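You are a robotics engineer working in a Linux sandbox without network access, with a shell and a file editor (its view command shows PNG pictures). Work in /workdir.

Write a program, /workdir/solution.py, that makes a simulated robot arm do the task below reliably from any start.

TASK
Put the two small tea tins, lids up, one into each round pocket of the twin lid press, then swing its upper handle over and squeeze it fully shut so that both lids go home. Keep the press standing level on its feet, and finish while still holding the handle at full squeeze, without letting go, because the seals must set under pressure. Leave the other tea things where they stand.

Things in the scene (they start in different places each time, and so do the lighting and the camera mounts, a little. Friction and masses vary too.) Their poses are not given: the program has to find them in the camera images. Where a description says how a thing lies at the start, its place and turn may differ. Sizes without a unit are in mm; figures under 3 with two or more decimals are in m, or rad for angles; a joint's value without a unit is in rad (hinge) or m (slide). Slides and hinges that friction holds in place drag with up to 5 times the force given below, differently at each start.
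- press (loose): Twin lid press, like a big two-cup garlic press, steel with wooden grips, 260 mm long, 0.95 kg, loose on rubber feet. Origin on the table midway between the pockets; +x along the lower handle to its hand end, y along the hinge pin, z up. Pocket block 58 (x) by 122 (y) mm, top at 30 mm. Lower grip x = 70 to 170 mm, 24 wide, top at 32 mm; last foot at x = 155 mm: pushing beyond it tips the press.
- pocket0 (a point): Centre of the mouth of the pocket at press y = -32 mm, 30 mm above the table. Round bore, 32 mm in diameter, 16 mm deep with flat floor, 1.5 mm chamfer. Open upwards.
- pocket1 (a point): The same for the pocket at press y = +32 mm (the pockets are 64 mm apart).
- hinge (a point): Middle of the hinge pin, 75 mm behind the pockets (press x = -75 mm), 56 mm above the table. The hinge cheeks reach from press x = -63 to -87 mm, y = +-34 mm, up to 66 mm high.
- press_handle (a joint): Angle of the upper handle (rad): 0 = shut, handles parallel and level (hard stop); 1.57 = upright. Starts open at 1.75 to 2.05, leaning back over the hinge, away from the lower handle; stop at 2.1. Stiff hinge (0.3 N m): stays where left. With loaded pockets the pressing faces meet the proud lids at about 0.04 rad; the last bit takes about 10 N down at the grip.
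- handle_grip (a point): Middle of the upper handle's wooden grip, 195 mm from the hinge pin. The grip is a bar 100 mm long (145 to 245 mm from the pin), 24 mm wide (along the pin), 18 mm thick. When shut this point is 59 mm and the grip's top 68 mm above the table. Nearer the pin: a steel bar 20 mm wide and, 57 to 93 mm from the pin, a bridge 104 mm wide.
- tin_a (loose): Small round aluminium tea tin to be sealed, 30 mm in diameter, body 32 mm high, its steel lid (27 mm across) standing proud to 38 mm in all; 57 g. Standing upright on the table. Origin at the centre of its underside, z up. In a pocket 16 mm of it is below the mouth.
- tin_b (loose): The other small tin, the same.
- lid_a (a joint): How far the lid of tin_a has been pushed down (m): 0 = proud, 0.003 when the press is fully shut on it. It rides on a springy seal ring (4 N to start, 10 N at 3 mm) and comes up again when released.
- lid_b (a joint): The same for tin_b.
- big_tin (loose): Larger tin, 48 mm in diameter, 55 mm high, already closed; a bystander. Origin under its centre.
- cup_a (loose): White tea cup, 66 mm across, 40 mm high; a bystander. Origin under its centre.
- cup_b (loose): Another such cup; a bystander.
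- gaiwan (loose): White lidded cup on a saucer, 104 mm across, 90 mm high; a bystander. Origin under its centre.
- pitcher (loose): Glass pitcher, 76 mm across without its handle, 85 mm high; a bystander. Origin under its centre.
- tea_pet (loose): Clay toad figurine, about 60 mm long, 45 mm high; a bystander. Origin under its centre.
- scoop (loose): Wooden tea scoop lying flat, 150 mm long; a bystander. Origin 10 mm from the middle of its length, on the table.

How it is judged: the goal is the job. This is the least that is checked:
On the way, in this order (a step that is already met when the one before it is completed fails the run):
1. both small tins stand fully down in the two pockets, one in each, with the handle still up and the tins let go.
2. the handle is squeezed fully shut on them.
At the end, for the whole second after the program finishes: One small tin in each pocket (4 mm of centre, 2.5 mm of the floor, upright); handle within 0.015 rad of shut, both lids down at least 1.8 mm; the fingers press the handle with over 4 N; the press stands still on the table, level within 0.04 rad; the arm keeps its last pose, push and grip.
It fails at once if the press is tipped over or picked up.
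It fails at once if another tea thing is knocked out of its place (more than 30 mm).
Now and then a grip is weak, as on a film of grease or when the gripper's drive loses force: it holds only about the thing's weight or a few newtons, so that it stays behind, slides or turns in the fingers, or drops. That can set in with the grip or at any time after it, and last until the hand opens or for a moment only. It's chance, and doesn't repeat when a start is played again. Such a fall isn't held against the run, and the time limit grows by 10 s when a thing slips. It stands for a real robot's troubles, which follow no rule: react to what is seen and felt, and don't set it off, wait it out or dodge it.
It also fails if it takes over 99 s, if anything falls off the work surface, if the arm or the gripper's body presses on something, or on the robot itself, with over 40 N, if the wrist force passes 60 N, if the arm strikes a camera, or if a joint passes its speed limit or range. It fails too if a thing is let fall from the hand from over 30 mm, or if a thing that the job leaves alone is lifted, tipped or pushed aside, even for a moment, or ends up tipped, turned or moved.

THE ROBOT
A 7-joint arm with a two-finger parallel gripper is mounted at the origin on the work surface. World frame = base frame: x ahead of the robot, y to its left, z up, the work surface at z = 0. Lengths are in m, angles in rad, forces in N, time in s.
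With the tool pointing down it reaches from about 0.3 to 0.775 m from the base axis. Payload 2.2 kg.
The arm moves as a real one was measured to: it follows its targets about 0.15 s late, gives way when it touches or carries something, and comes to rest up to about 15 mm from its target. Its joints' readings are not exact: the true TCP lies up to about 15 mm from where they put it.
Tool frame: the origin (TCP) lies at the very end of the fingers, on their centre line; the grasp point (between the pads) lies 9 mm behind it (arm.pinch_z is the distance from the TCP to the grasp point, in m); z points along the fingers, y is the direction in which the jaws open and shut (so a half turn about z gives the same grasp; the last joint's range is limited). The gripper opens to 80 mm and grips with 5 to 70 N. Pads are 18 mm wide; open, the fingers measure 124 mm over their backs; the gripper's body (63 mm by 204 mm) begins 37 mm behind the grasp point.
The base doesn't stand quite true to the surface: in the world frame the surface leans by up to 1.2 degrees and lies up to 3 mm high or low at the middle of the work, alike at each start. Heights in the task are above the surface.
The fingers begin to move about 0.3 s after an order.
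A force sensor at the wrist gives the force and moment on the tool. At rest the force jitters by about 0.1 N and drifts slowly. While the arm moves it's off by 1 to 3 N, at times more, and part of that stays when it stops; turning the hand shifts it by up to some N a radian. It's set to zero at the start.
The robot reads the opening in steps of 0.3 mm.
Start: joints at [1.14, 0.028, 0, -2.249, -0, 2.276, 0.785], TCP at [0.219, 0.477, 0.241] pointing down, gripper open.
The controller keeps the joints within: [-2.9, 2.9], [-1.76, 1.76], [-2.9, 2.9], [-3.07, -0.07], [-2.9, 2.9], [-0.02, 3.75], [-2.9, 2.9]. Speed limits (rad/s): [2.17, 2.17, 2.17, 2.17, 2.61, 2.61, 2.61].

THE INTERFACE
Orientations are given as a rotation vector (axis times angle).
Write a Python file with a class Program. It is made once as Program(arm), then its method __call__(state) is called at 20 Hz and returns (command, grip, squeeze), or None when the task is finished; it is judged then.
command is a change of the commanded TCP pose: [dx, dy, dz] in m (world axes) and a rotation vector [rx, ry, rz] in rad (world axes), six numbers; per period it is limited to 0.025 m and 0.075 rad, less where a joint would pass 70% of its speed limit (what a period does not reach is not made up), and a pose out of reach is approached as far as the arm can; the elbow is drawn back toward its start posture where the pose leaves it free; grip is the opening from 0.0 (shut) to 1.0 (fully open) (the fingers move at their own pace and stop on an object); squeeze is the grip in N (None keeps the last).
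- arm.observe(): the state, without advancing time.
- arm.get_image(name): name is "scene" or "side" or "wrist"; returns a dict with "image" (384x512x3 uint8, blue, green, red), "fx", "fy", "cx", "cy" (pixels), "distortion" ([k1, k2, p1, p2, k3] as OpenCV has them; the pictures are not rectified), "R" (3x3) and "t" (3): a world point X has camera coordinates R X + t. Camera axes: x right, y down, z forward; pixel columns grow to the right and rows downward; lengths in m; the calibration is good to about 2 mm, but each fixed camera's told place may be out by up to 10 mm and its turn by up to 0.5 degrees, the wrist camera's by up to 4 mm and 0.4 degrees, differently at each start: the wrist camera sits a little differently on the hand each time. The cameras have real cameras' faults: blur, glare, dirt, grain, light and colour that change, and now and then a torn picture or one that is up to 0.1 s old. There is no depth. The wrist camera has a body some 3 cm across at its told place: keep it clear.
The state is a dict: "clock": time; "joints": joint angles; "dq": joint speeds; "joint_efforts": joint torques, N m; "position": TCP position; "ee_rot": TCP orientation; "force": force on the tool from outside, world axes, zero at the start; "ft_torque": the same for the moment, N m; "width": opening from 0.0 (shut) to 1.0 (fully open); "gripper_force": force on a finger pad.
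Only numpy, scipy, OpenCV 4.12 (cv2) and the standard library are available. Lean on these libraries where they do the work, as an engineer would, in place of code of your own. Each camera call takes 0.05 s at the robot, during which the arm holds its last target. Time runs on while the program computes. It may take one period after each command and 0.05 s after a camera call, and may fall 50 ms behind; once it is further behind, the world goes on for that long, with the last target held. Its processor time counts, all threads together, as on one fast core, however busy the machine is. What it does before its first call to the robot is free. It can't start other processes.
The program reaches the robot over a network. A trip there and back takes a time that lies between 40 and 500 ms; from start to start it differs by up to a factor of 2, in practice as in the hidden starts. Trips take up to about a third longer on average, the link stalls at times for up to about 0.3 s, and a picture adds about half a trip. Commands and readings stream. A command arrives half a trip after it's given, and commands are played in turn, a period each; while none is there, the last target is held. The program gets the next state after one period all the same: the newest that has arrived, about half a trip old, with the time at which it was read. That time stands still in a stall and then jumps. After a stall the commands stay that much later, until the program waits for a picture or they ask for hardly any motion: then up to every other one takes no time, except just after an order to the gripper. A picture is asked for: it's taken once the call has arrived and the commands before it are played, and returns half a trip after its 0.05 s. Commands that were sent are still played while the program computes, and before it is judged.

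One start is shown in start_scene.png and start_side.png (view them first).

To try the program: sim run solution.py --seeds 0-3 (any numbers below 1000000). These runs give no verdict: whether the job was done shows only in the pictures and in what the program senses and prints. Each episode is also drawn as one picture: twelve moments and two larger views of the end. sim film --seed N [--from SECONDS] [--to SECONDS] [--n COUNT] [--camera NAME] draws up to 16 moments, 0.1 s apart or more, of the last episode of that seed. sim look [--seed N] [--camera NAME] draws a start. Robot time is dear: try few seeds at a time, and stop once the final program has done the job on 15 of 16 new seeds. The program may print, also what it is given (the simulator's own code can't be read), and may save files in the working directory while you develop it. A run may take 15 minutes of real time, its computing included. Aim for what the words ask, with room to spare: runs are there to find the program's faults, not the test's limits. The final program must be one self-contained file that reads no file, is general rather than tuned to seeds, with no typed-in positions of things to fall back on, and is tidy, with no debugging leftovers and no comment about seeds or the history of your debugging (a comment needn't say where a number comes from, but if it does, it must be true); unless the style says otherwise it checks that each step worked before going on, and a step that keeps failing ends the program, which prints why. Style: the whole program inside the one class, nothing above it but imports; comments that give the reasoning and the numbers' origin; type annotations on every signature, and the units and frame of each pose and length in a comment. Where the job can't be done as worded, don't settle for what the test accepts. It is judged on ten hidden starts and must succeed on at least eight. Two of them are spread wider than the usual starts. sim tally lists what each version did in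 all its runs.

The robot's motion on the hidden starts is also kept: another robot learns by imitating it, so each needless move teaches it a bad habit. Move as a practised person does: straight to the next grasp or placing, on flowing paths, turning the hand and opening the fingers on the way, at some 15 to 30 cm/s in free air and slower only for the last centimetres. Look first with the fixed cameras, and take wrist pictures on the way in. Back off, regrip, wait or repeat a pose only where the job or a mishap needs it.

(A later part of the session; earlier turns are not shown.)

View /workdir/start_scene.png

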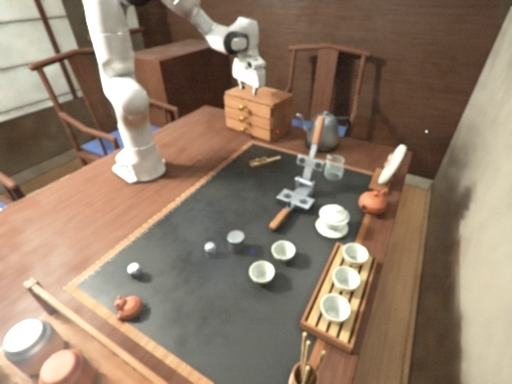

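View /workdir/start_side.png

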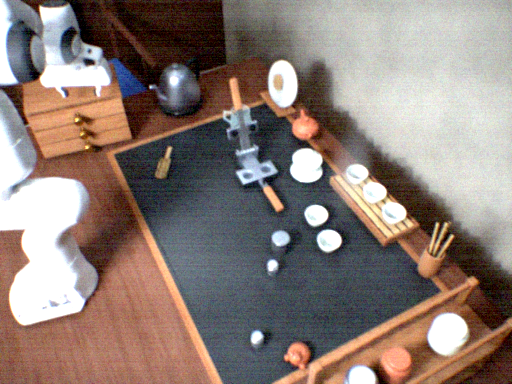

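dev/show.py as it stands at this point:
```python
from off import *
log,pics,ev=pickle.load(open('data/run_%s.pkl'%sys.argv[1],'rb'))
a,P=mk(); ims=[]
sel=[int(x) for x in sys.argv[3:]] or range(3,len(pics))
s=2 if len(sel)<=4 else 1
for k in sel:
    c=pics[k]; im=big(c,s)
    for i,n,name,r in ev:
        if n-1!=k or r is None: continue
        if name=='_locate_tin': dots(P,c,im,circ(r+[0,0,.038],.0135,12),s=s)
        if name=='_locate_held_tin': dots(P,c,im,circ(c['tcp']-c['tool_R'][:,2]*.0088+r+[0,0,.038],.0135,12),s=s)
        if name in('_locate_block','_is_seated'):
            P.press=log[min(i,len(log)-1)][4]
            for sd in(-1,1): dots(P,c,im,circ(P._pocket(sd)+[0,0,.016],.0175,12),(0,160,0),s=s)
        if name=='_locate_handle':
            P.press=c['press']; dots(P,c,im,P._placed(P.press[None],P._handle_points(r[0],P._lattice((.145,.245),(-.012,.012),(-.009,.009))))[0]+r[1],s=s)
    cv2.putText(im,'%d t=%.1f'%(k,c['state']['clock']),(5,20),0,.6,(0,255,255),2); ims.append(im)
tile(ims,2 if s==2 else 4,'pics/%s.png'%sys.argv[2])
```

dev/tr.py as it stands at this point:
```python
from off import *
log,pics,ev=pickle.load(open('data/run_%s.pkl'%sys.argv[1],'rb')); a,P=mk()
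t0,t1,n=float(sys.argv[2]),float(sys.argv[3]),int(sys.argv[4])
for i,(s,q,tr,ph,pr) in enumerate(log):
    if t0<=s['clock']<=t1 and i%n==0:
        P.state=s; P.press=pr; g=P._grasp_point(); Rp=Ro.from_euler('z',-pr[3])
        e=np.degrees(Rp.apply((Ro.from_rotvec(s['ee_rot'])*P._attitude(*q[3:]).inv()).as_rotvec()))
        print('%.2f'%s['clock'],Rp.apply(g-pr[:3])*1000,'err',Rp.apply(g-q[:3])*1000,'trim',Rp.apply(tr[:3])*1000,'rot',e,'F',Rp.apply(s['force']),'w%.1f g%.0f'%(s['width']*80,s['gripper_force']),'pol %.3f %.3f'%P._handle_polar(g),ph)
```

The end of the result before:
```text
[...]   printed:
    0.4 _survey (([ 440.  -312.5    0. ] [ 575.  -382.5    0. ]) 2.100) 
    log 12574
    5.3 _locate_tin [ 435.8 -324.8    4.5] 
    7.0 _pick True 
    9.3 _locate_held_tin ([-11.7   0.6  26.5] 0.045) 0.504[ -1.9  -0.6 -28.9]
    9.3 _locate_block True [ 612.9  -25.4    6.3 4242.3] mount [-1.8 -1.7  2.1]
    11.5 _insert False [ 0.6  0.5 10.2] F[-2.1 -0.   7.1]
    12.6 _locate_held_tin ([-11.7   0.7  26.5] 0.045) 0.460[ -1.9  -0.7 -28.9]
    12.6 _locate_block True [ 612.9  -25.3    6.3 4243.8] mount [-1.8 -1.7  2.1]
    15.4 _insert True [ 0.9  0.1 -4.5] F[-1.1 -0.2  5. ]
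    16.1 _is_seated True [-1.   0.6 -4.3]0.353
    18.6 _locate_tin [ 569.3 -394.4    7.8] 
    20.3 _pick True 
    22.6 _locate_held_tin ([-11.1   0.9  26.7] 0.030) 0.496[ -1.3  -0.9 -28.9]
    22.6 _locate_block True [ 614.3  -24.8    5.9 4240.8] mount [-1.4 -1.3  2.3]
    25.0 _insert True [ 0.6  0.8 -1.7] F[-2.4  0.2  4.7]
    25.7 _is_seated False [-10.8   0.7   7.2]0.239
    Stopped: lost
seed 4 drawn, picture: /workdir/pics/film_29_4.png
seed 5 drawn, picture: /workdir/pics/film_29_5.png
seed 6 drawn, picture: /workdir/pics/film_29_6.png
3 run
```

```bash
cd /workdir; python3 dev/show.py 12574 a;  python3 dev/tr.py 12574 9.3 11.6 2 | cut -c1-140; echo; python3 dev/tr.py 12574 23.2 25.7 2 | cut -c1-140;echo; python3 dev/tr.py 12571 10.8 13 2 | cut -c1-140; python3 dev/tr.py 12571 26.8 35 4 | cut -c1-170; python3 - <<'E'
import pickle
f=open('/workdir/data/part_12570.pkl','rb');L=[]
try:
    while 1: L+=pickle.load(f)[0]
except EOFError: pass
pickle.dump((L,[],[]),open('/workdir/data/run_12570.pkl','wb'))
E
echo; python3 dev/tr.py 12570 27 35 3 | cut -c1-170; sim film --seed 4 --from 28 --to 31.8 --n 12 --camera scene
```

View /workdir/pics/a.png

View /workdir/pics/film_29_4.png

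```text
9.47 [ 22.5 -30.7  90.4] err [10.3  2.1  4.1] trim [0.3 1.  1.3] rot [ 0.4 -1.3  0.5] F [ 0.2  0.  -0.4] w28.0 g45 pol 0.310 0.103 _place//_
9.57 [ 22.3 -30.9  90.4] err [18.5  1.8  7.3] trim [0.3 0.7 1. ] rot [ 0.4 -2.2  0.5] F [ 0.3  0.3 -0.3] w28.0 g45 pol 0.311 0.103 _place//_
9.67 [ 19.4 -32.6  89.4] err [19.9 -0.  11.5] trim [0.4 0.6 0.9] rot [ 0.2 -2.6  0.8] F [ 0.6  0.5 -0.2] w28.0 g45 pol 0.310 0.100 _place//_
9.77 [ 12.3 -36.2  86.9] err [12.9 -3.7 11.2] trim [0.4 0.7 0.9] rot [-0.  -2.2  1.1] F [ 0.5  0.1 -0. ] w28.0 g45 pol 0.308 0.093 _place//_
9.87 [  4.6 -39.   83.4] err [ 5.2 -6.4 10.2] trim [0.3 1.1 1. ] rot [-0.1 -1.8  1.1] F [-0.8 -0.7 -0.3] w28.0 g45 pol 0.296 0.084 _place//_
9.97 [  1.1 -39.2  79.2] err [ 1.7 -6.7  8.5] trim [0.  2.2 1.1] rot [-0.1 -1.5  0.9] F [-0.6 -0.6 -0.7] w28.0 g45 pol 0.258 0.080 _place//_
10.07 [  1.8 -37.4  75.8] err [ 2.4 -4.8  7.6] trim [-0.5  3.2  1. ] rot [-0.1 -1.5  0.6] F [-0.1 -0.5 -0. ] w28.0 g45 pol 0.215 0.079 _plac
10.17 [  2.7 -34.4  73.9] err [ 3.3 -1.8  8.2] trim [-1.2  3.7  1. ] rot [-0.2 -1.3  0.3] F [0.1 0.1 0.1] w28.0 g45 pol 0.189 0.080 _place//
10.27 [  2.  -32.1  72.1] err [2.7 0.5 8.9] trim [-1.8  3.7  1. ] rot [-0.2 -1.1  0.2] F [0.1 0.3 0. ] w28.0 g45 pol 0.168 0.079 _place//_in
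10.37 [  0.2 -31.9  69.3] err [0.9 0.6 7.1] trim [-2.2  3.6  1. ] rot [-0.3 -1.   0.2] F [ 0.1 -0.2 -0.5] w28.0 g45 pol 0.136 0.076 _place//
10.47 [ -1.6 -33.1  66.1] err [-1.  -0.5  5.6] trim [-2.2  3.7  1. ] rot [-0.3 -0.9  0.1] F [-0.4 -0.3 -0.2] w28.0 g45 pol 0.096 0.074 _plac
10.57 [ -2.4 -33.7  63.5] err [-1.8 -1.1  4.8] trim [-1.9  3.9  0.9] rot [-0.4 -0.8 -0.1] F [-0.1 -0.  -0.4] w28.0 g45 pol 0.062 0.073 _plac
10.67 [ -1.6 -33.4  62.1] err [-0.9 -0.8  4.4] trim [-1.8  4.1  0.9] rot [-0.4 -0.8 -0.3] F [ 0.1 -0.  -0.4] w28.0 g45 pol 0.042 0.074 _plac
10.77 [  0.2 -32.8  61. ] err [ 0.8 -0.2  5.1] trim [-1.9  4.2  0.9] rot [-0.4 -0.7 -0.5] F [ 0.4 -0.2 -0.4] w28.0 g45 pol 0.027 0.075 _plac
10.87 [  1.3 -32.5  59.7] err [1.9 0.1 4.8] trim [-2.3  4.3  0.8] rot [-0.5 -0.7 -0.7] F [ 0.2  0.1 -0.2] w28.0 g45 pol 0.009 0.076 _place//
10.97 [  0.8 -32.7  58.6] err [ 1.4 -0.2  5.4] trim [-2.7  4.3  0.8] rot [-0.5 -0.6 -0.7] F [ 0.4  0.  -0.1] w28.0 g45 pol -0.006 0.076 _pla
11.07 [ -0.7 -33.3  57.2] err [-0.2 -0.7  6.5] trim [-2.8  4.5  0.7] rot [-0.4 -0.5 -0.6] F [ 0.  -0.3 -0.2] w28.0 g45 pol -0.024 0.074 _pla
11.17 [ -2.1 -33.5  55.8] err [-1.6 -1.   7.6] trim [-2.9  5.   0.6] rot [-0.4 -0.4 -0.6] F [-0.4  0.3 -0.1] w28.0 g45 pol -0.044 0.073 _pla
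11.27 [ -2.1 -33.3  54. ] err [-1.5 -0.8  8.3] trim [-2.9  5.   0.6] rot [-0.3 -0.4 -0.5] F [ 0.1 -0.3  1.3] w28.0 g45 pol -0.069 0.073 _pla
11.37 [ -1.7 -32.5  53.7] err [-1.2  0.1 10.6] trim [-2.9  5.   0.6] rot [-0.2 -0.3 -0.5] F [ 0.  -0.4  2.4] w28.0 g45 pol -0.072 0.073 _pla
11.47 [ -1.4 -32.3  53.1] err [-0.9  0.4 -2.2] trim [-2.8  5.   0.6] rot [-0.3 -0.2 -0.5] F [ 1.  -1.8  7.1] w28.0 g45 pol -0.080 0.074 _pla
11.57 [ -1.3 -32.3  52.9] err [ -2.2   0.3 -12.3] trim [-2.7  5.  -0.1] rot [-0.3  0.1 -0.5] F [ 1.7 -2.2  8.7] w28.0 g45 pol -0.082 0.074 _

23.27 [ 3.5 24.1 83.4] err [ 4.3 -7.3 11.5] trim [0.3 2.1 2.2] rot [-0.  -1.2  1.6] F [-0.9  0.2 -1. ] w28.0 g45 pol 0.300 0.083 _place//_in
23.37 [ 3.  26.1 77.5] err [ 3.8 -5.3  8.1] trim [-0.4  3.1  2.2] rot [ 0.  -1.1  1.3] F [ 0.1 -0.5 -1.2] w28.0 g45 pol 0.232 0.081 _place//
23.47 [ 2.5 28.4 74.3] err [ 3.2 -3.   7.4] trim [-1.1  3.8  2.2] rot [ 0.1 -1.   1.2] F [-0.2 -0.  -0.7] w28.0 g45 pol 0.194 0.080 _place//
23.57 [ 1.6 31.2 73.2] err [ 2.3 -0.2  8.8] trim [-1.7  3.9  2.2] rot [ 0.2 -0.8  1.1] F [-0.2  0.4 -0. ] w28.0 g45 pol 0.183 0.078 _place//
23.67 [ 0.6 32.3 71.2] err [1.3 0.9 9.3] trim [-2.   3.8  2.2] rot [ 0.1 -0.7  1. ] F [ 0.   0.5 -0.4] w28.0 g45 pol 0.160 0.077 _place//_in
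23.77 [-0.3 31.6 68.1] err [0.4 0.2 7.2] trim [-2.2  3.7  2.2] rot [ 0.1 -0.7  0.9] F [ 0.1 -0.2 -0.4] w28.0 g45 pol 0.122 0.076 _place//_in
23.87 [-1.1 30.9 65. ] err [-0.4 -0.5  6.6] trim [-2.2  3.7  2.1] rot [ 0.1 -0.7  0.9] F [-0.4 -0.3 -0.2] w28.0 g45 pol 0.081 0.074 _place//
23.97 [-1.3 30.5 62.5] err [-0.5 -0.9  6.6] trim [-2.2  3.9  2.1] rot [ 0.1 -0.7  0.8] F [-0.1  0.3 -0.8] w28.0 g45 pol 0.048 0.074 _place//
24.07 [-0.8 30.6 61. ] err [-0.1 -0.8  7.5] trim [-2.2  4.   2.1] rot [ 0.1 -0.6  0.6] F [-0.2  0.2 -0.1] w28.0 g45 pol 0.026 0.074 _place//
24.17 [-0.1 30.6 59.3] err [ 0.7 -0.8  8.4] trim [-2.3  4.2  2.1] rot [ 0.1 -0.6  0.5] F [ 0.1  0.1 -0.3] w28.0 g45 pol 0.004 0.075 _place//
24.27 [ 0.4 30.5 57.1] err [ 1.  -0.9  8.7] trim [-2.6  4.3  2.1] rot [ 0.  -0.5  0.3] F [ 0.1  0.2 -0.5] w28.0 g45 pol -0.025 0.075 _place/
24.37 [ 0.1 30.4 54.6] err [ 0.8 -1.1  8.6] trim [-3.3  4.8  2. ] rot [-0.  -0.4  0.2] F [-0.1  0.2 -0.3] w28.0 g45 pol -0.059 0.075 _place/
24.47 [-0.6 30.4 51.9] err [-0.  -1.1  8.5] trim [-3.3  4.8  2. ] rot [-0.  -0.3  0.1] F [ 0.1 -0.1 -0.7] w28.0 g45 pol -0.095 0.074 _place/
24.57 [-1.2 30.6 49.4] err [-0.6 -0.9  8.4] trim [-3.3  4.8  2. ] rot [-0.  -0.2  0.1] F [-0.2  0.2 -0.3] w28.0 g45 pol -0.130 0.074 _place/
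24.67 [-1.3 30.8 46.8] err [-0.7 -0.7  8.4] trim [-3.3  4.8  2. ] rot [-0.1 -0.2 -0.1] F [-0.4 -0.2 -0.6] w28.0 g45 pol -0.164 0.074 _place/
24.77 [-1.3 30.9 44.3] err [-0.7 -0.6  8.4] trim [-3.3  4.8  2. ] rot [-0.1 -0.1 -0.2] F [ 0.3 -0.2 -0.4] w28.0 g45 pol -0.197 0.075 _place/
24.87 [-1.3 30.9 41.9] err [-0.7 -0.6  8.5] trim [-3.3  4.8  2. ] rot [-0.1 -0.  -0.3] F [-0.1  0.2 -0.6] w28.0 g45 pol -0.228 0.075 _place/
24.97 [-1.8 31.6 41.2] err [-1.2 -0.   0. ] trim [-3.3  4.8  2. ] rot [-0.   0.1 -0.4] F [ 1.9 -2.3  5.5] w28.0 g45 pol -0.239 0.075 _place/
25.07 [-1.7 31.6 41.2] err [-1.1 -0.  -0.1] trim [-3.3  4.8  2. ] rot [-0.   0.1 -0.4] F [ 1.1 -2.4  5.9] w28.0 g45 pol -0.239 0.075 _place/
25.17 [-1.7 31.7 41.3] err [-1.2  0.1  0.1] trim [-3.3  4.8  2. ] rot [-0.   0.2 -0.4] F [ 1.2 -2.4  2.5] w28.0 g45 pol -0.237 0.075 _place/
25.27 [-1.4 32.  41.5] err [-0.9  0.4  0.3] trim [-3.3  4.8  2. ] rot [ 0.   0.2 -0.3] F [ 0.5 -1.1 -0.4] w28.0 g45 pol -0.234 0.075 _place/
25.37 [-1.4 32.  41.6] err [-0.9  0.4  0.3] trim [-3.3  4.8  2. ] rot [ 0.   0.1 -0.3] F [ 0.7 -1.6 -0.6] w28.0 g45 pol -0.234 0.075 _place/
25.47 [-1.7 32.2 41.9] err [-1.2  0.6  0.6] trim [-3.3  4.8  2. ] rot [ 0.1  0.1 -0.2] F [-0.3  0.1  0.2] w32.1 g0 pol -0.231 0.075 _place/_

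10.87 [  4.5 -38.   76. ] err [ 4.1 -6.   9.5] trim [-0.3  3.2  1. ] rot [-0.1 -1.4  1.3] F [-0.2 -0.1 -0.8] w28.0 g45 pol 0.210 0.082 _plac
10.97 [  4.  -36.   72.6] err [ 3.5 -3.9  8.7] trim [-1.  4.  1.] rot [-0.1 -1.3  1.1] F [ 0.2 -0.1 -0.4] w28.0 g45 pol 0.170 0.081 _place//
11.07 [  2.9 -33.2  71.1] err [ 2.5 -1.2  9.7] trim [-1.6  4.4  1. ] rot [-0.  -1.1  1. ] F [-0.1  0.4 -0.2] w28.0 g45 pol 0.154 0.079 _plac
11.18 [  2.  -31.1  69.1] err [ 1.6  0.9 10.1] trim [-2.   4.3  0.9] rot [-0.1 -1.   0.9] F [ 0.   0.4 -0.5] w28.0 g45 pol 0.130 0.078 _plac
11.28 [  1.6 -30.8  65.7] err [1.1 1.2 7.8] trim [-2.3  4.1  0.9] rot [-0.1 -0.9  0.8] F [-0.1  0.2 -0.8] w28.0 g45 pol 0.088 0.077 _place//
11.38 [  0.9 -31.6  62.3] err [0.4 0.4 5.3] trim [-2.5  4.   0.9] rot [-0.2 -0.9  0.6] F [ 0.1 -0.1 -0.9] w28.0 g45 pol 0.043 0.076 _place//
11.47 [  0.1 -32.2  59.6] err [-0.3 -0.2  5.1] trim [-2.6  4.   0.8] rot [-0.2 -0.8  0.4] F [ 0.2 -0.4 -0.4] w28.0 g45 pol 0.008 0.075 _plac
11.57 [ -0.3 -32.4  58. ] err [-0.8 -0.4  6.1] trim [-2.5  4.1  0.8] rot [-0.2 -0.8  0.3] F [ 0.2  0.2 -0.6] w28.0 g45 pol -0.013 0.075 _pla
11.68 [ -0.3 -32.3  57.2] err [-0.7 -0.2  7.7] trim [-2.4  4.1  0.8] rot [-0.2 -0.8  0.2] F [ 0.3  0.1 -0.2] w28.0 g45 pol -0.024 0.075 _pla
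11.78 [  0.2 -32.2  55.8] err [-0.3 -0.1  8.9] trim [-2.4  4.2  0.8] rot [-0.2 -0.8  0. ] F [ 0.5 -0.1 -0.3] w28.0 g45 pol -0.042 0.075 _pla
11.87 [  0.8 -32.3  53.7] err [ 0.2 -0.2  9.3] trim [-2.7  4.3  0.7] rot [-0.2 -0.8 -0.1] F [ 0.7  0.2 -0.2] w28.0 g45 pol -0.070 0.076 _pla
11.97 [  1.2 -32.7  50.6] err [ 0.6 -0.7  8.7] trim [-2.7  4.3  0.7] rot [-0.2 -0.7 -0.3] F [ 0.1  0.4 -0.4] w28.0 g45 pol -0.110 0.076 _pla
12.07 [  0.9 -32.7  48. ] err [ 0.4 -0.8  8.6] trim [-2.7  4.3  0.7] rot [-0.2 -0.7 -0.5] F [-0.2  0.2 -0.7] w28.0 g45 pol -0.144 0.076 _pla
12.18 [  0.6 -32.8  45.6] err [ 0.1 -1.   8.6] trim [-2.7  4.3  0.7] rot [-0.3 -0.6 -0.6] F [ 0.4  0.5 -0.1] w28.0 g45 pol -0.177 0.076 _pla
12.28 [  0.6 -32.8  43.1] err [ 0.1 -1.   8.7] trim [-2.7  4.3  0.7] rot [-0.3 -0.6 -0.7] F [ 0.1  0.4 -0.4] w28.0 g45 pol -0.208 0.077 _pla
12.38 [  0.6 -32.7  40.7] err [ 0.  -1.   8.8] trim [-2.7  4.3  0.7] rot [-0.3 -0.6 -0.8] F [ 0.4  0.5 -0.3] w28.0 g45 pol -0.238 0.077 _pla
12.47 [  0.5 -32.7  38.3] err [-0.1 -1.   8.9] trim [-2.7  4.3  0.7] rot [-0.4 -0.5 -0.9] F [-0.   0.4 -0.2] w28.0 g45 pol -0.269 0.078 _pla
12.57 [  0.4 -32.4  37.7] err [-0.1 -0.7  0.1] trim [-2.7  4.3  0.7] rot [-0.4 -0.5 -1. ] F [ 2.8 -5.3  5.6] w28.0 g50 pol -0.277 0.078 _pla
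12.68 [  0.4 -32.5  37.6] err [-0.1 -0.8  0.1] trim [-2.7  4.3  0.7] rot [-0.4 -0.4 -1. ] F [ 3.1 -5.   7.6] w28.0 g51 pol -0.278 0.078 _pla
12.78 [  0.3 -32.4  37.8] err [-0.2 -0.7  0.2] trim [-2.7  4.3  0.7] rot [-0.4 -0.3 -1.1] F [ 3.4 -4.7  5. ] w28.0 g50 pol -0.276 0.078 _pla
12.88 [  0.3 -32.3  38. ] err [-0.2 -0.6  0.4] trim [-2.7  4.3  0.7] rot [-0.5 -0.3 -1.1] F [ 1.4 -1.7  0.9] w28.0 g46 pol -0.274 0.077 _pla
12.97 [  0.3 -32.3  38. ] err [-0.3 -0.6  0.4] trim [-2.7  4.3  0.7] rot [-0.5 -0.3 -1.1] F [ 1.4 -1.4  0.7] w28.0 g46 pol -0.274 0.077 _pla
26.81 [-121.4    9.6  340. ] err [-2.7  4.6  4.6] trim [-0.5  3.2  0.6] rot [1.1 1.9 0.9] F [ 0.4 -0.2 -0.1] w60.1 g0 pol 1.722 0.288 _take_handle/_glide
27.01 [-120.4    9.8  340.9] err [-0.5  7.9 29.2] trim [0.3 1.9 0.7] rot [1.  1.8 0.8] F [-0.1  0.1 -0. ] w60.1 g0 pol 1.719 0.288 _take_handle/_glide
27.21 [-119.1    4.3  327.3] err [ 1.4  4.  39.6] trim [0.5 1.5 0.8] rot [-0.1  0.7  0.8] F [-0.5 -0.5  1.3] w60.1 g0 pol 1.721 0.275 _take_handle/_glide
27.41 [-119.9    0.1  300.6] err [ 0.8  0.1 28.2] trim [0.4 1.7 0.8] rot [-1.1 -0.3  0.8] F [ 0.4  0.3 -0.5] w60.1 g0 pol 1.740 0.249 _take_handle/_glide
27.61 [-120.1    0.9  277.6] err [0.6 0.9 5.4] trim [0.3 1.6 0.8] rot [-1.  -0.5  0.7] F [ 0.8  0.1 -0.4] w60.1 g0 pol 1.758 0.226 _take_handle/_settle
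27.81 [-120.2    1.9  270.8] err [ 0.5  1.9 -1.5] trim [0.  1.  1.1] rot [-0.7 -0.6  0.7] F [ 0.3  0.1 -0. ] w60.1 g0 pol 1.765 0.220 _take_handle/_close
28.01 [-121.5    2.2  270.7] err [-0.8  2.2 -1.5] trim [0.2 0.1 1.7] rot [-0.4 -0.7  0.7] F [0.2 0.  0.1] w60.1 g0 pol 1.770 0.220 _take_handle/_close
28.21 [-121.9    2.3  271.7] err [-1.2  2.3 -0.6] trim [ 0.6 -0.8  2.1] rot [-0.1 -0.8  0.6] F [-0.  -0.1 -0. ] w54.7 g0 pol 1.771 0.221 _take_handle/_close
28.41 [-121.2    2.3  272.6] err [-0.5  2.3  0.4] trim [ 1.3 -2.9  1.9] rot [-0.1 -0.7  0.3] F [0.2 0.3 0.1] w35.3 g0 pol 1.767 0.222 _take_handle/_close
28.61 [-120.9    1.2  272.3] err [-0.2  1.2  0.1] trim [ 1.3 -2.9  1.9] rot [ 0.  -0.6  0.1] F [ 0.5 -0.6  0.5] w23.9 g30 pol 1.766 0.221 _take_handle/_close
28.81 [-120.9    1.1  272.3] err [-4.7  1.1  0.3] trim [ 1.3 -2.9  1.9] rot [ 0.2 -0.5 -0. ] F [0.1 0.  0.5] w23.9 g30 pol 1.766 0.221 /_swing
29.01 [-120.8    1.1  272.3] err [-16.    1.   -0.5] trim [ 1.3 -2.9  1.9] rot [ 0.2 -0.5 -0.2] F [-1.8  0.1  0.6] w23.9 g30 pol 1.766 0.221 /_swing
29.21 [-118.8    1.2  272.7] err [-32.4   1.1  -1. ] trim [ 1.3 -2.9  1.9] rot [ 0.3 -0.2 -0.5] F [-5.   0.2  1.1] w23.9 g30 pol 1.757 0.221 /_swing
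29.41 [-107.     3.2  274.6] err [-45.3   3.1   1.7] trim [ 1.3 -2.9  1.9] rot [ 0.5 -0.  -1.1] F [-5.1 -0.8  1.2] w23.9 g30 pol 1.702 0.221 /_swing
29.61 [-85.9   3.5 276.8] err [-50.    3.7   7.6] trim [ 1.3 -2.9  1.9] rot [ 0.6 -0.2 -1.5] F [-5.3 -1.3  3.4] w23.9 g30 pol 1.607 0.221 /_swing
29.81 [-57.4   3.7 276.5] err [-46.6   4.2  14. ] trim [ 1.3 -2.9  1.9] rot [ 0.5 -0.3 -1.6] F [-4.3 -2.2  3.9] w23.5 g30 pol 1.477 0.221 /_swing
30.01 [-30.    2.6 272.5] err [-43.4   3.5  19.3] trim [ 1.3 -2.9  1.9] rot [ 0.4 -0.4 -1.7] F [-3.5 -1.5  6.1] w23.5 g30 pol 1.352 0.221 /_swing
30.21 [ -3.4   2.  265.5] err [-39.9   3.3  24.2] trim [ 1.3 -2.9  1.9] rot [ 0.4 -0.5 -1.7] F [-2.7 -1.6  7. ] w23.5 g30 pol 1.228 0.221 /_swing
30.41 [ 22.4   1.8 255.1] err [-35.6   3.4  28.3] trim [ 1.3 -2.9  1.9] rot [ 0.4 -0.6 -1.8] F [-1.4 -1.6  7.2] w23.5 g30 pol 1.102 0.222 /_swing
30.61 [ 46.5   1.8 241.8] err [-31.2   3.4  31.9] trim [ 1.3 -2.9  1.9] rot [ 0.4 -0.6 -1.8] F [-0.7  0.2  8. ] w23.5 g30 pol 0.978 0.222 /_swing
30.81 [ 68.3   1.7 226.1] err [-26.7   2.8  35.6] trim [ 1.3 -2.9  1.9] rot [ 0.6 -0.6 -1.8] F [-1.4  3.1  5.8] w23.5 g30 pol 0.857 0.222 /_swing
31.01 [ 86.8   0.7 209.6] err [-22.9   1.1  40.6] trim [ 1.3 -2.9  1.9] rot [ 0.9 -0.4 -1.8] F [-0.6  3.5  5.4] w23.5 g30 pol 0.746 0.223 /_swing
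31.21 [104.2   0.8 189.8] err [-17.7   0.3  43.6] trim [ 1.3 -2.9  1.9] rot [ 1.  -0.4 -1.8] F [1.3 3.7 5. ] w23.5 g30 pol 0.628 0.224 /_swing
31.40 [118.8   1.2 168.4] err [-12.2  -0.3  45.3] trim [ 1.3 -2.9  1.9] rot [ 0.9 -0.5 -1.8] F [1.6 4.  4.8] w23.5 g30 pol 0.512 0.224 /_swing
31.61 [131.5   1.7 144. ] err [-5.1 -0.7 38.7] trim [ 1.3 -2.9  1.9] rot [ 0.8 -0.6 -1.8] F [3.1 3.4 5.1] w23.5 g30 pol 0.389 0.224 /_swing
31.81 [139.9   2.2 122. ] err [-0.1 -1.1 30. ] trim [ 1.3 -2.9  1.9] rot [ 0.7 -0.6 -1.7] F [3.7 2.8 4.3] w23.5 g30 pol 0.285 0.225 /_swing
32.01 [144.4   2.5 106. ] err [ 2.3 -1.5 23.8] trim [ 1.3 -2.9  1.9] rot [ 0.6 -0.7 -1.7] F [3.9 2.9 4.4] w23.5 g30 pol 0.211 0.225 /_swing
32.21 [146.9   2.7  94.6] err [ 3.4 -1.9 19.7] trim [ 1.3 -2.9  1.9] rot [ 0.7 -0.7 -1.7] F [2.8 3.4 3.7] w23.5 g30 pol 0.159 0.225 /_swing
32.41 [148.3   2.9  86.1] err [ 4.2 -2.5 17.7] trim [ 1.3 -2.9  1.9] rot [ 0.8 -0.7 -1.6] F [2.6 3.4 3.4] w23.5 g30 pol 0.121 0.225 /_bear_down
32.61 [149.2   3.   80.2] err [ 4.7 -2.9 18.7] trim [ 1.3 -2.9  1.9] rot [ 0.9 -0.7 -1.6] F [2.2 3.7 4.6] w23.2 g70 pol 0.094 0.225 /_bear_down
32.81 [149.7   3.1  75.2] err [ 4.9 -3.4 20.8] trim [ 1.3 -2.9  1.9] rot [ 1.  -0.6 -1.6] F [2.5 3.4 5.5] w23.2 g70 pol 0.072 0.225 /_bear_down
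33.01 [150.4   3.3  68.8] err [ 5.2 -3.7 21.4] trim [ 1.3 -2.9  1.9] rot [ 1.  -0.6 -1.7] F [2.8 2.7 5.8] w23.2 g70 pol 0.043 0.226 /_bear_down
33.21 [151.    3.4  61.5] err [ 5.4 -3.9 21. ] trim [ 1.3 -2.9  1.9] rot [ 0.9 -0.5 -1.7] F [3.6 1.4 7.6] w23.2 g70 pol 0.011 0.226 /_bear_down
33.41 [151.3   3.5  57.3] err [ 5.2 -4.  23.7] trim [ 1.3 -2.9  1.9] rot [ 0.9 -0.5 -1.7] F [3.7 0.7 9.5] w23.2 g70 pol -0.008 0.226 /_bear_down
33.61 [151.5   3.6  52.3] err [ 4.9 -4.  25. ] trim [ 1.3 -2.9  1.9] rot [ 0.9 -0.5 -1.7] F [ 3.5  0.3 12. ] w23.2 g70 pol -0.029 0.227 /_bear_down
33.81 [151.6   3.7  51.6] err [ 4.4 -2.9 26.6] trim [ 1.3 -2.9  1.9] rot [ 0.9 -0.4 -1.7] F [ 4.3 -6.2 21.2] w23.2 g70 pol -0.033 0.227 /_bear_down
34.01 [151.6   3.6  51.5] err [ 3.8 -2.  27.8] trim [ 1.3 -2.9  1.9] rot [ 0.9 -0.4 -1.7] F [ 3.9 -6.  23.8] w23.2 g70 pol -0.033 0.227 /_bear_down
34.21 [151.7   3.6  51.4] err [ 3.3 -1.2 28.4] trim [ 1.3 -2.9  1.9] rot [ 0.9 -0.3 -1.7] F [ 3.5 -5.2 24.7] w23.2 g70 pol -0.033 0.227 /_bear_down

27.23 [-176.8    9.8  324.5] err [-8.8  5.9  9.1] trim [-0.6  2.4  1.2] rot [0.5 1.8 0.7] F [-0.1 -0.   0.4] w60.1 g0 pol 1.923 0.287 _take_handle/_glide
27.38 [-176.8    9.1  324.4] err [-16.1   7.4  25.3] trim [-0.2  1.5  1.7] rot [0.4 1.6 0.8] F [-0.  -0.   0.5] w60.1 g0 pol 1.923 0.287 _take_handle/_glide
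27.53 [-172.1    7.1  313.8] err [-16.    6.6  32. ] trim [0.2 1.2 1.9] rot [-0.1  0.5  0.7] F [-0.5 -0.2  1.1] w60.1 g0 pol 1.920 0.275 _take_handle/_glide
27.68 [-164.3    5.8  294.2] err [-9.7  5.7 27.7] trim [0.7 0.8 2.1] rot [-0.7 -0.8  0.4] F [ 0.7 -0.2  0.4] w60.1 g0 pol 1.918 0.254 _take_handle/_glide
27.83 [-159.3    5.4  275.7] err [-4.8  5.4 13.5] trim [1.1 0.3 2.2] rot [-0.7 -1.1  0.2] F [0.6 0.3 0.6] w60.1 g0 pol 1.925 0.235 _take_handle/_settle
27.98 [-157.     3.8  261.8] err [-2.4  3.8 -0.4] trim [ 1.7 -0.6  2.2] rot [-0.5 -1.2  0.2] F [ 0.  -0.3 -0.7] w60.1 g0 pol 1.936 0.222 _take_handle/_settle
28.13 [-156.4    2.6  258.9] err [-1.9  2.6 -3.4] trim [ 2.3 -1.4  2.8] rot [-0.3 -1.1  0.1] F [-0.3 -0.1 -0.4] w60.1 g0 pol 1.939 0.219 _take_handle/_settle
28.28 [-155.4    1.   262. ] err [-0.9  1.  -0.3] trim [ 2.7 -1.9  3.2] rot [-0.1 -0.9  0. ] F [ 0.3 -0.   0. ] w60.1 g0 pol 1.929 0.221 _take_handle/_close
28.43 [-154.2    0.1  264.8] err [0.4 0.1 2.6] trim [ 2.7 -2.   2.6] rot [-0.  -0.8 -0.2] F [-0.2  0.1  0.6] w60.1 g0 pol 1.920 0.223 _take_handle/_close
28.58 [-153.6    0.2  263.7] err [1.  0.2 1.4] trim [ 2.4 -2.   2. ] rot [ 0.  -0.7 -0.4] F [-0.  -0.2  0.1] w60.1 g0 pol 1.919 0.222 _take_handle/_close
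28.73 [-153.5    0.   261.2] err [ 1.  0. -1.] trim [ 2.1 -2.1  2.1] rot [ 0.  -0.6 -0.5] F [ 0.2  0.2 -0.1] w56.0 g0 pol 1.923 0.220 _take_handle/_close
28.88 [-154.3   -0.2  261.1] err [ 0.2 -0.2 -1.2] trim [ 1.9 -2.   2.4] rot [ 0.1 -0.5 -0.6] F [-0.1  0.1  0. ] w42.0 g0 pol 1.926 0.220 _take_handle/_close
29.03 [-154.6   -0.2  261.7] err [-0.  -0.2 -0.5] trim [ 1.8 -1.9  3.1] rot [ 0.1 -0.4 -0.7] F [-0.2 -0.1  0.1] w27.0 g0 pol 1.926 0.221 _take_handle/_close
29.18 [-154.6    0.1  261.8] err [-0.6  0.2 -0.2] trim [ 1.8 -1.9  3.1] rot [ 0.2 -0.4 -0.7] F [ 0.4 -0.5 -0.6] w23.9 g30 pol 1.926 0.221 /_swing
29.33 [-154.6    0.1  261.8] err [-4.7  0.3 -0.6] trim [ 1.8 -1.9  3.1] rot [ 0.2 -0.3 -0.7] F [ 0.3 -0.5 -0.6] w23.9 g30 pol 1.926 0.221 /_swing
29.48 [-154.5    0.2  261.8] err [-12.4   0.4  -2.1] trim [ 1.8 -1.9  3.1] rot [ 0.2 -0.3 -0.7] F [-1.3 -0.6 -0.8] w23.9 g30 pol 1.926 0.221 /_swing
29.63 [-154.2    0.4  262. ] err [-23.6   0.8  -4.3] trim [ 1.8 -1.9  3.1] rot [ 0.2  0.1 -0.7] F [-4.8 -0.4 -1.4] w23.9 g30 pol 1.924 0.221 /_swing
29.78 [-149.8    1.1  263.3] err [-34.7   1.5  -5.5] trim [ 1.8 -1.9  3.1] rot [ 0.3  0.4 -0.7] F [-5.2  0.7 -1.9] w23.9 g30 pol 1.904 0.220 /_swing
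29.93 [-138.9    2.9  264.8] err [-42.7   3.1  -5.4] trim [ 1.8 -1.9  3.1] rot [ 0.4  0.4 -0.9] F [-4.7  0.6 -3.3] w23.9 g30 pol 1.854 0.218 /_swing
picture: /workdir/pics/part_1_4.png
Traceback (most recent call last):
  File "/workdir/dev/show.py", line 11, in <module>
    if name=='_locate_held_tin': dots(P,c,im,circ(c['tcp']-c['tool_R'][:,2]*.0088+r+[0,0,.038],.0135,12),s=s)
                                                  ~~~~~~~~~~~~~~~~~~~~~~~~~~~~~~~^~
ValueError: setting an array element with a sequence. The requested array has an inhomogeneous shape after 1 dimensions. The detected shape was (2,) + inhomogeneous part.
```

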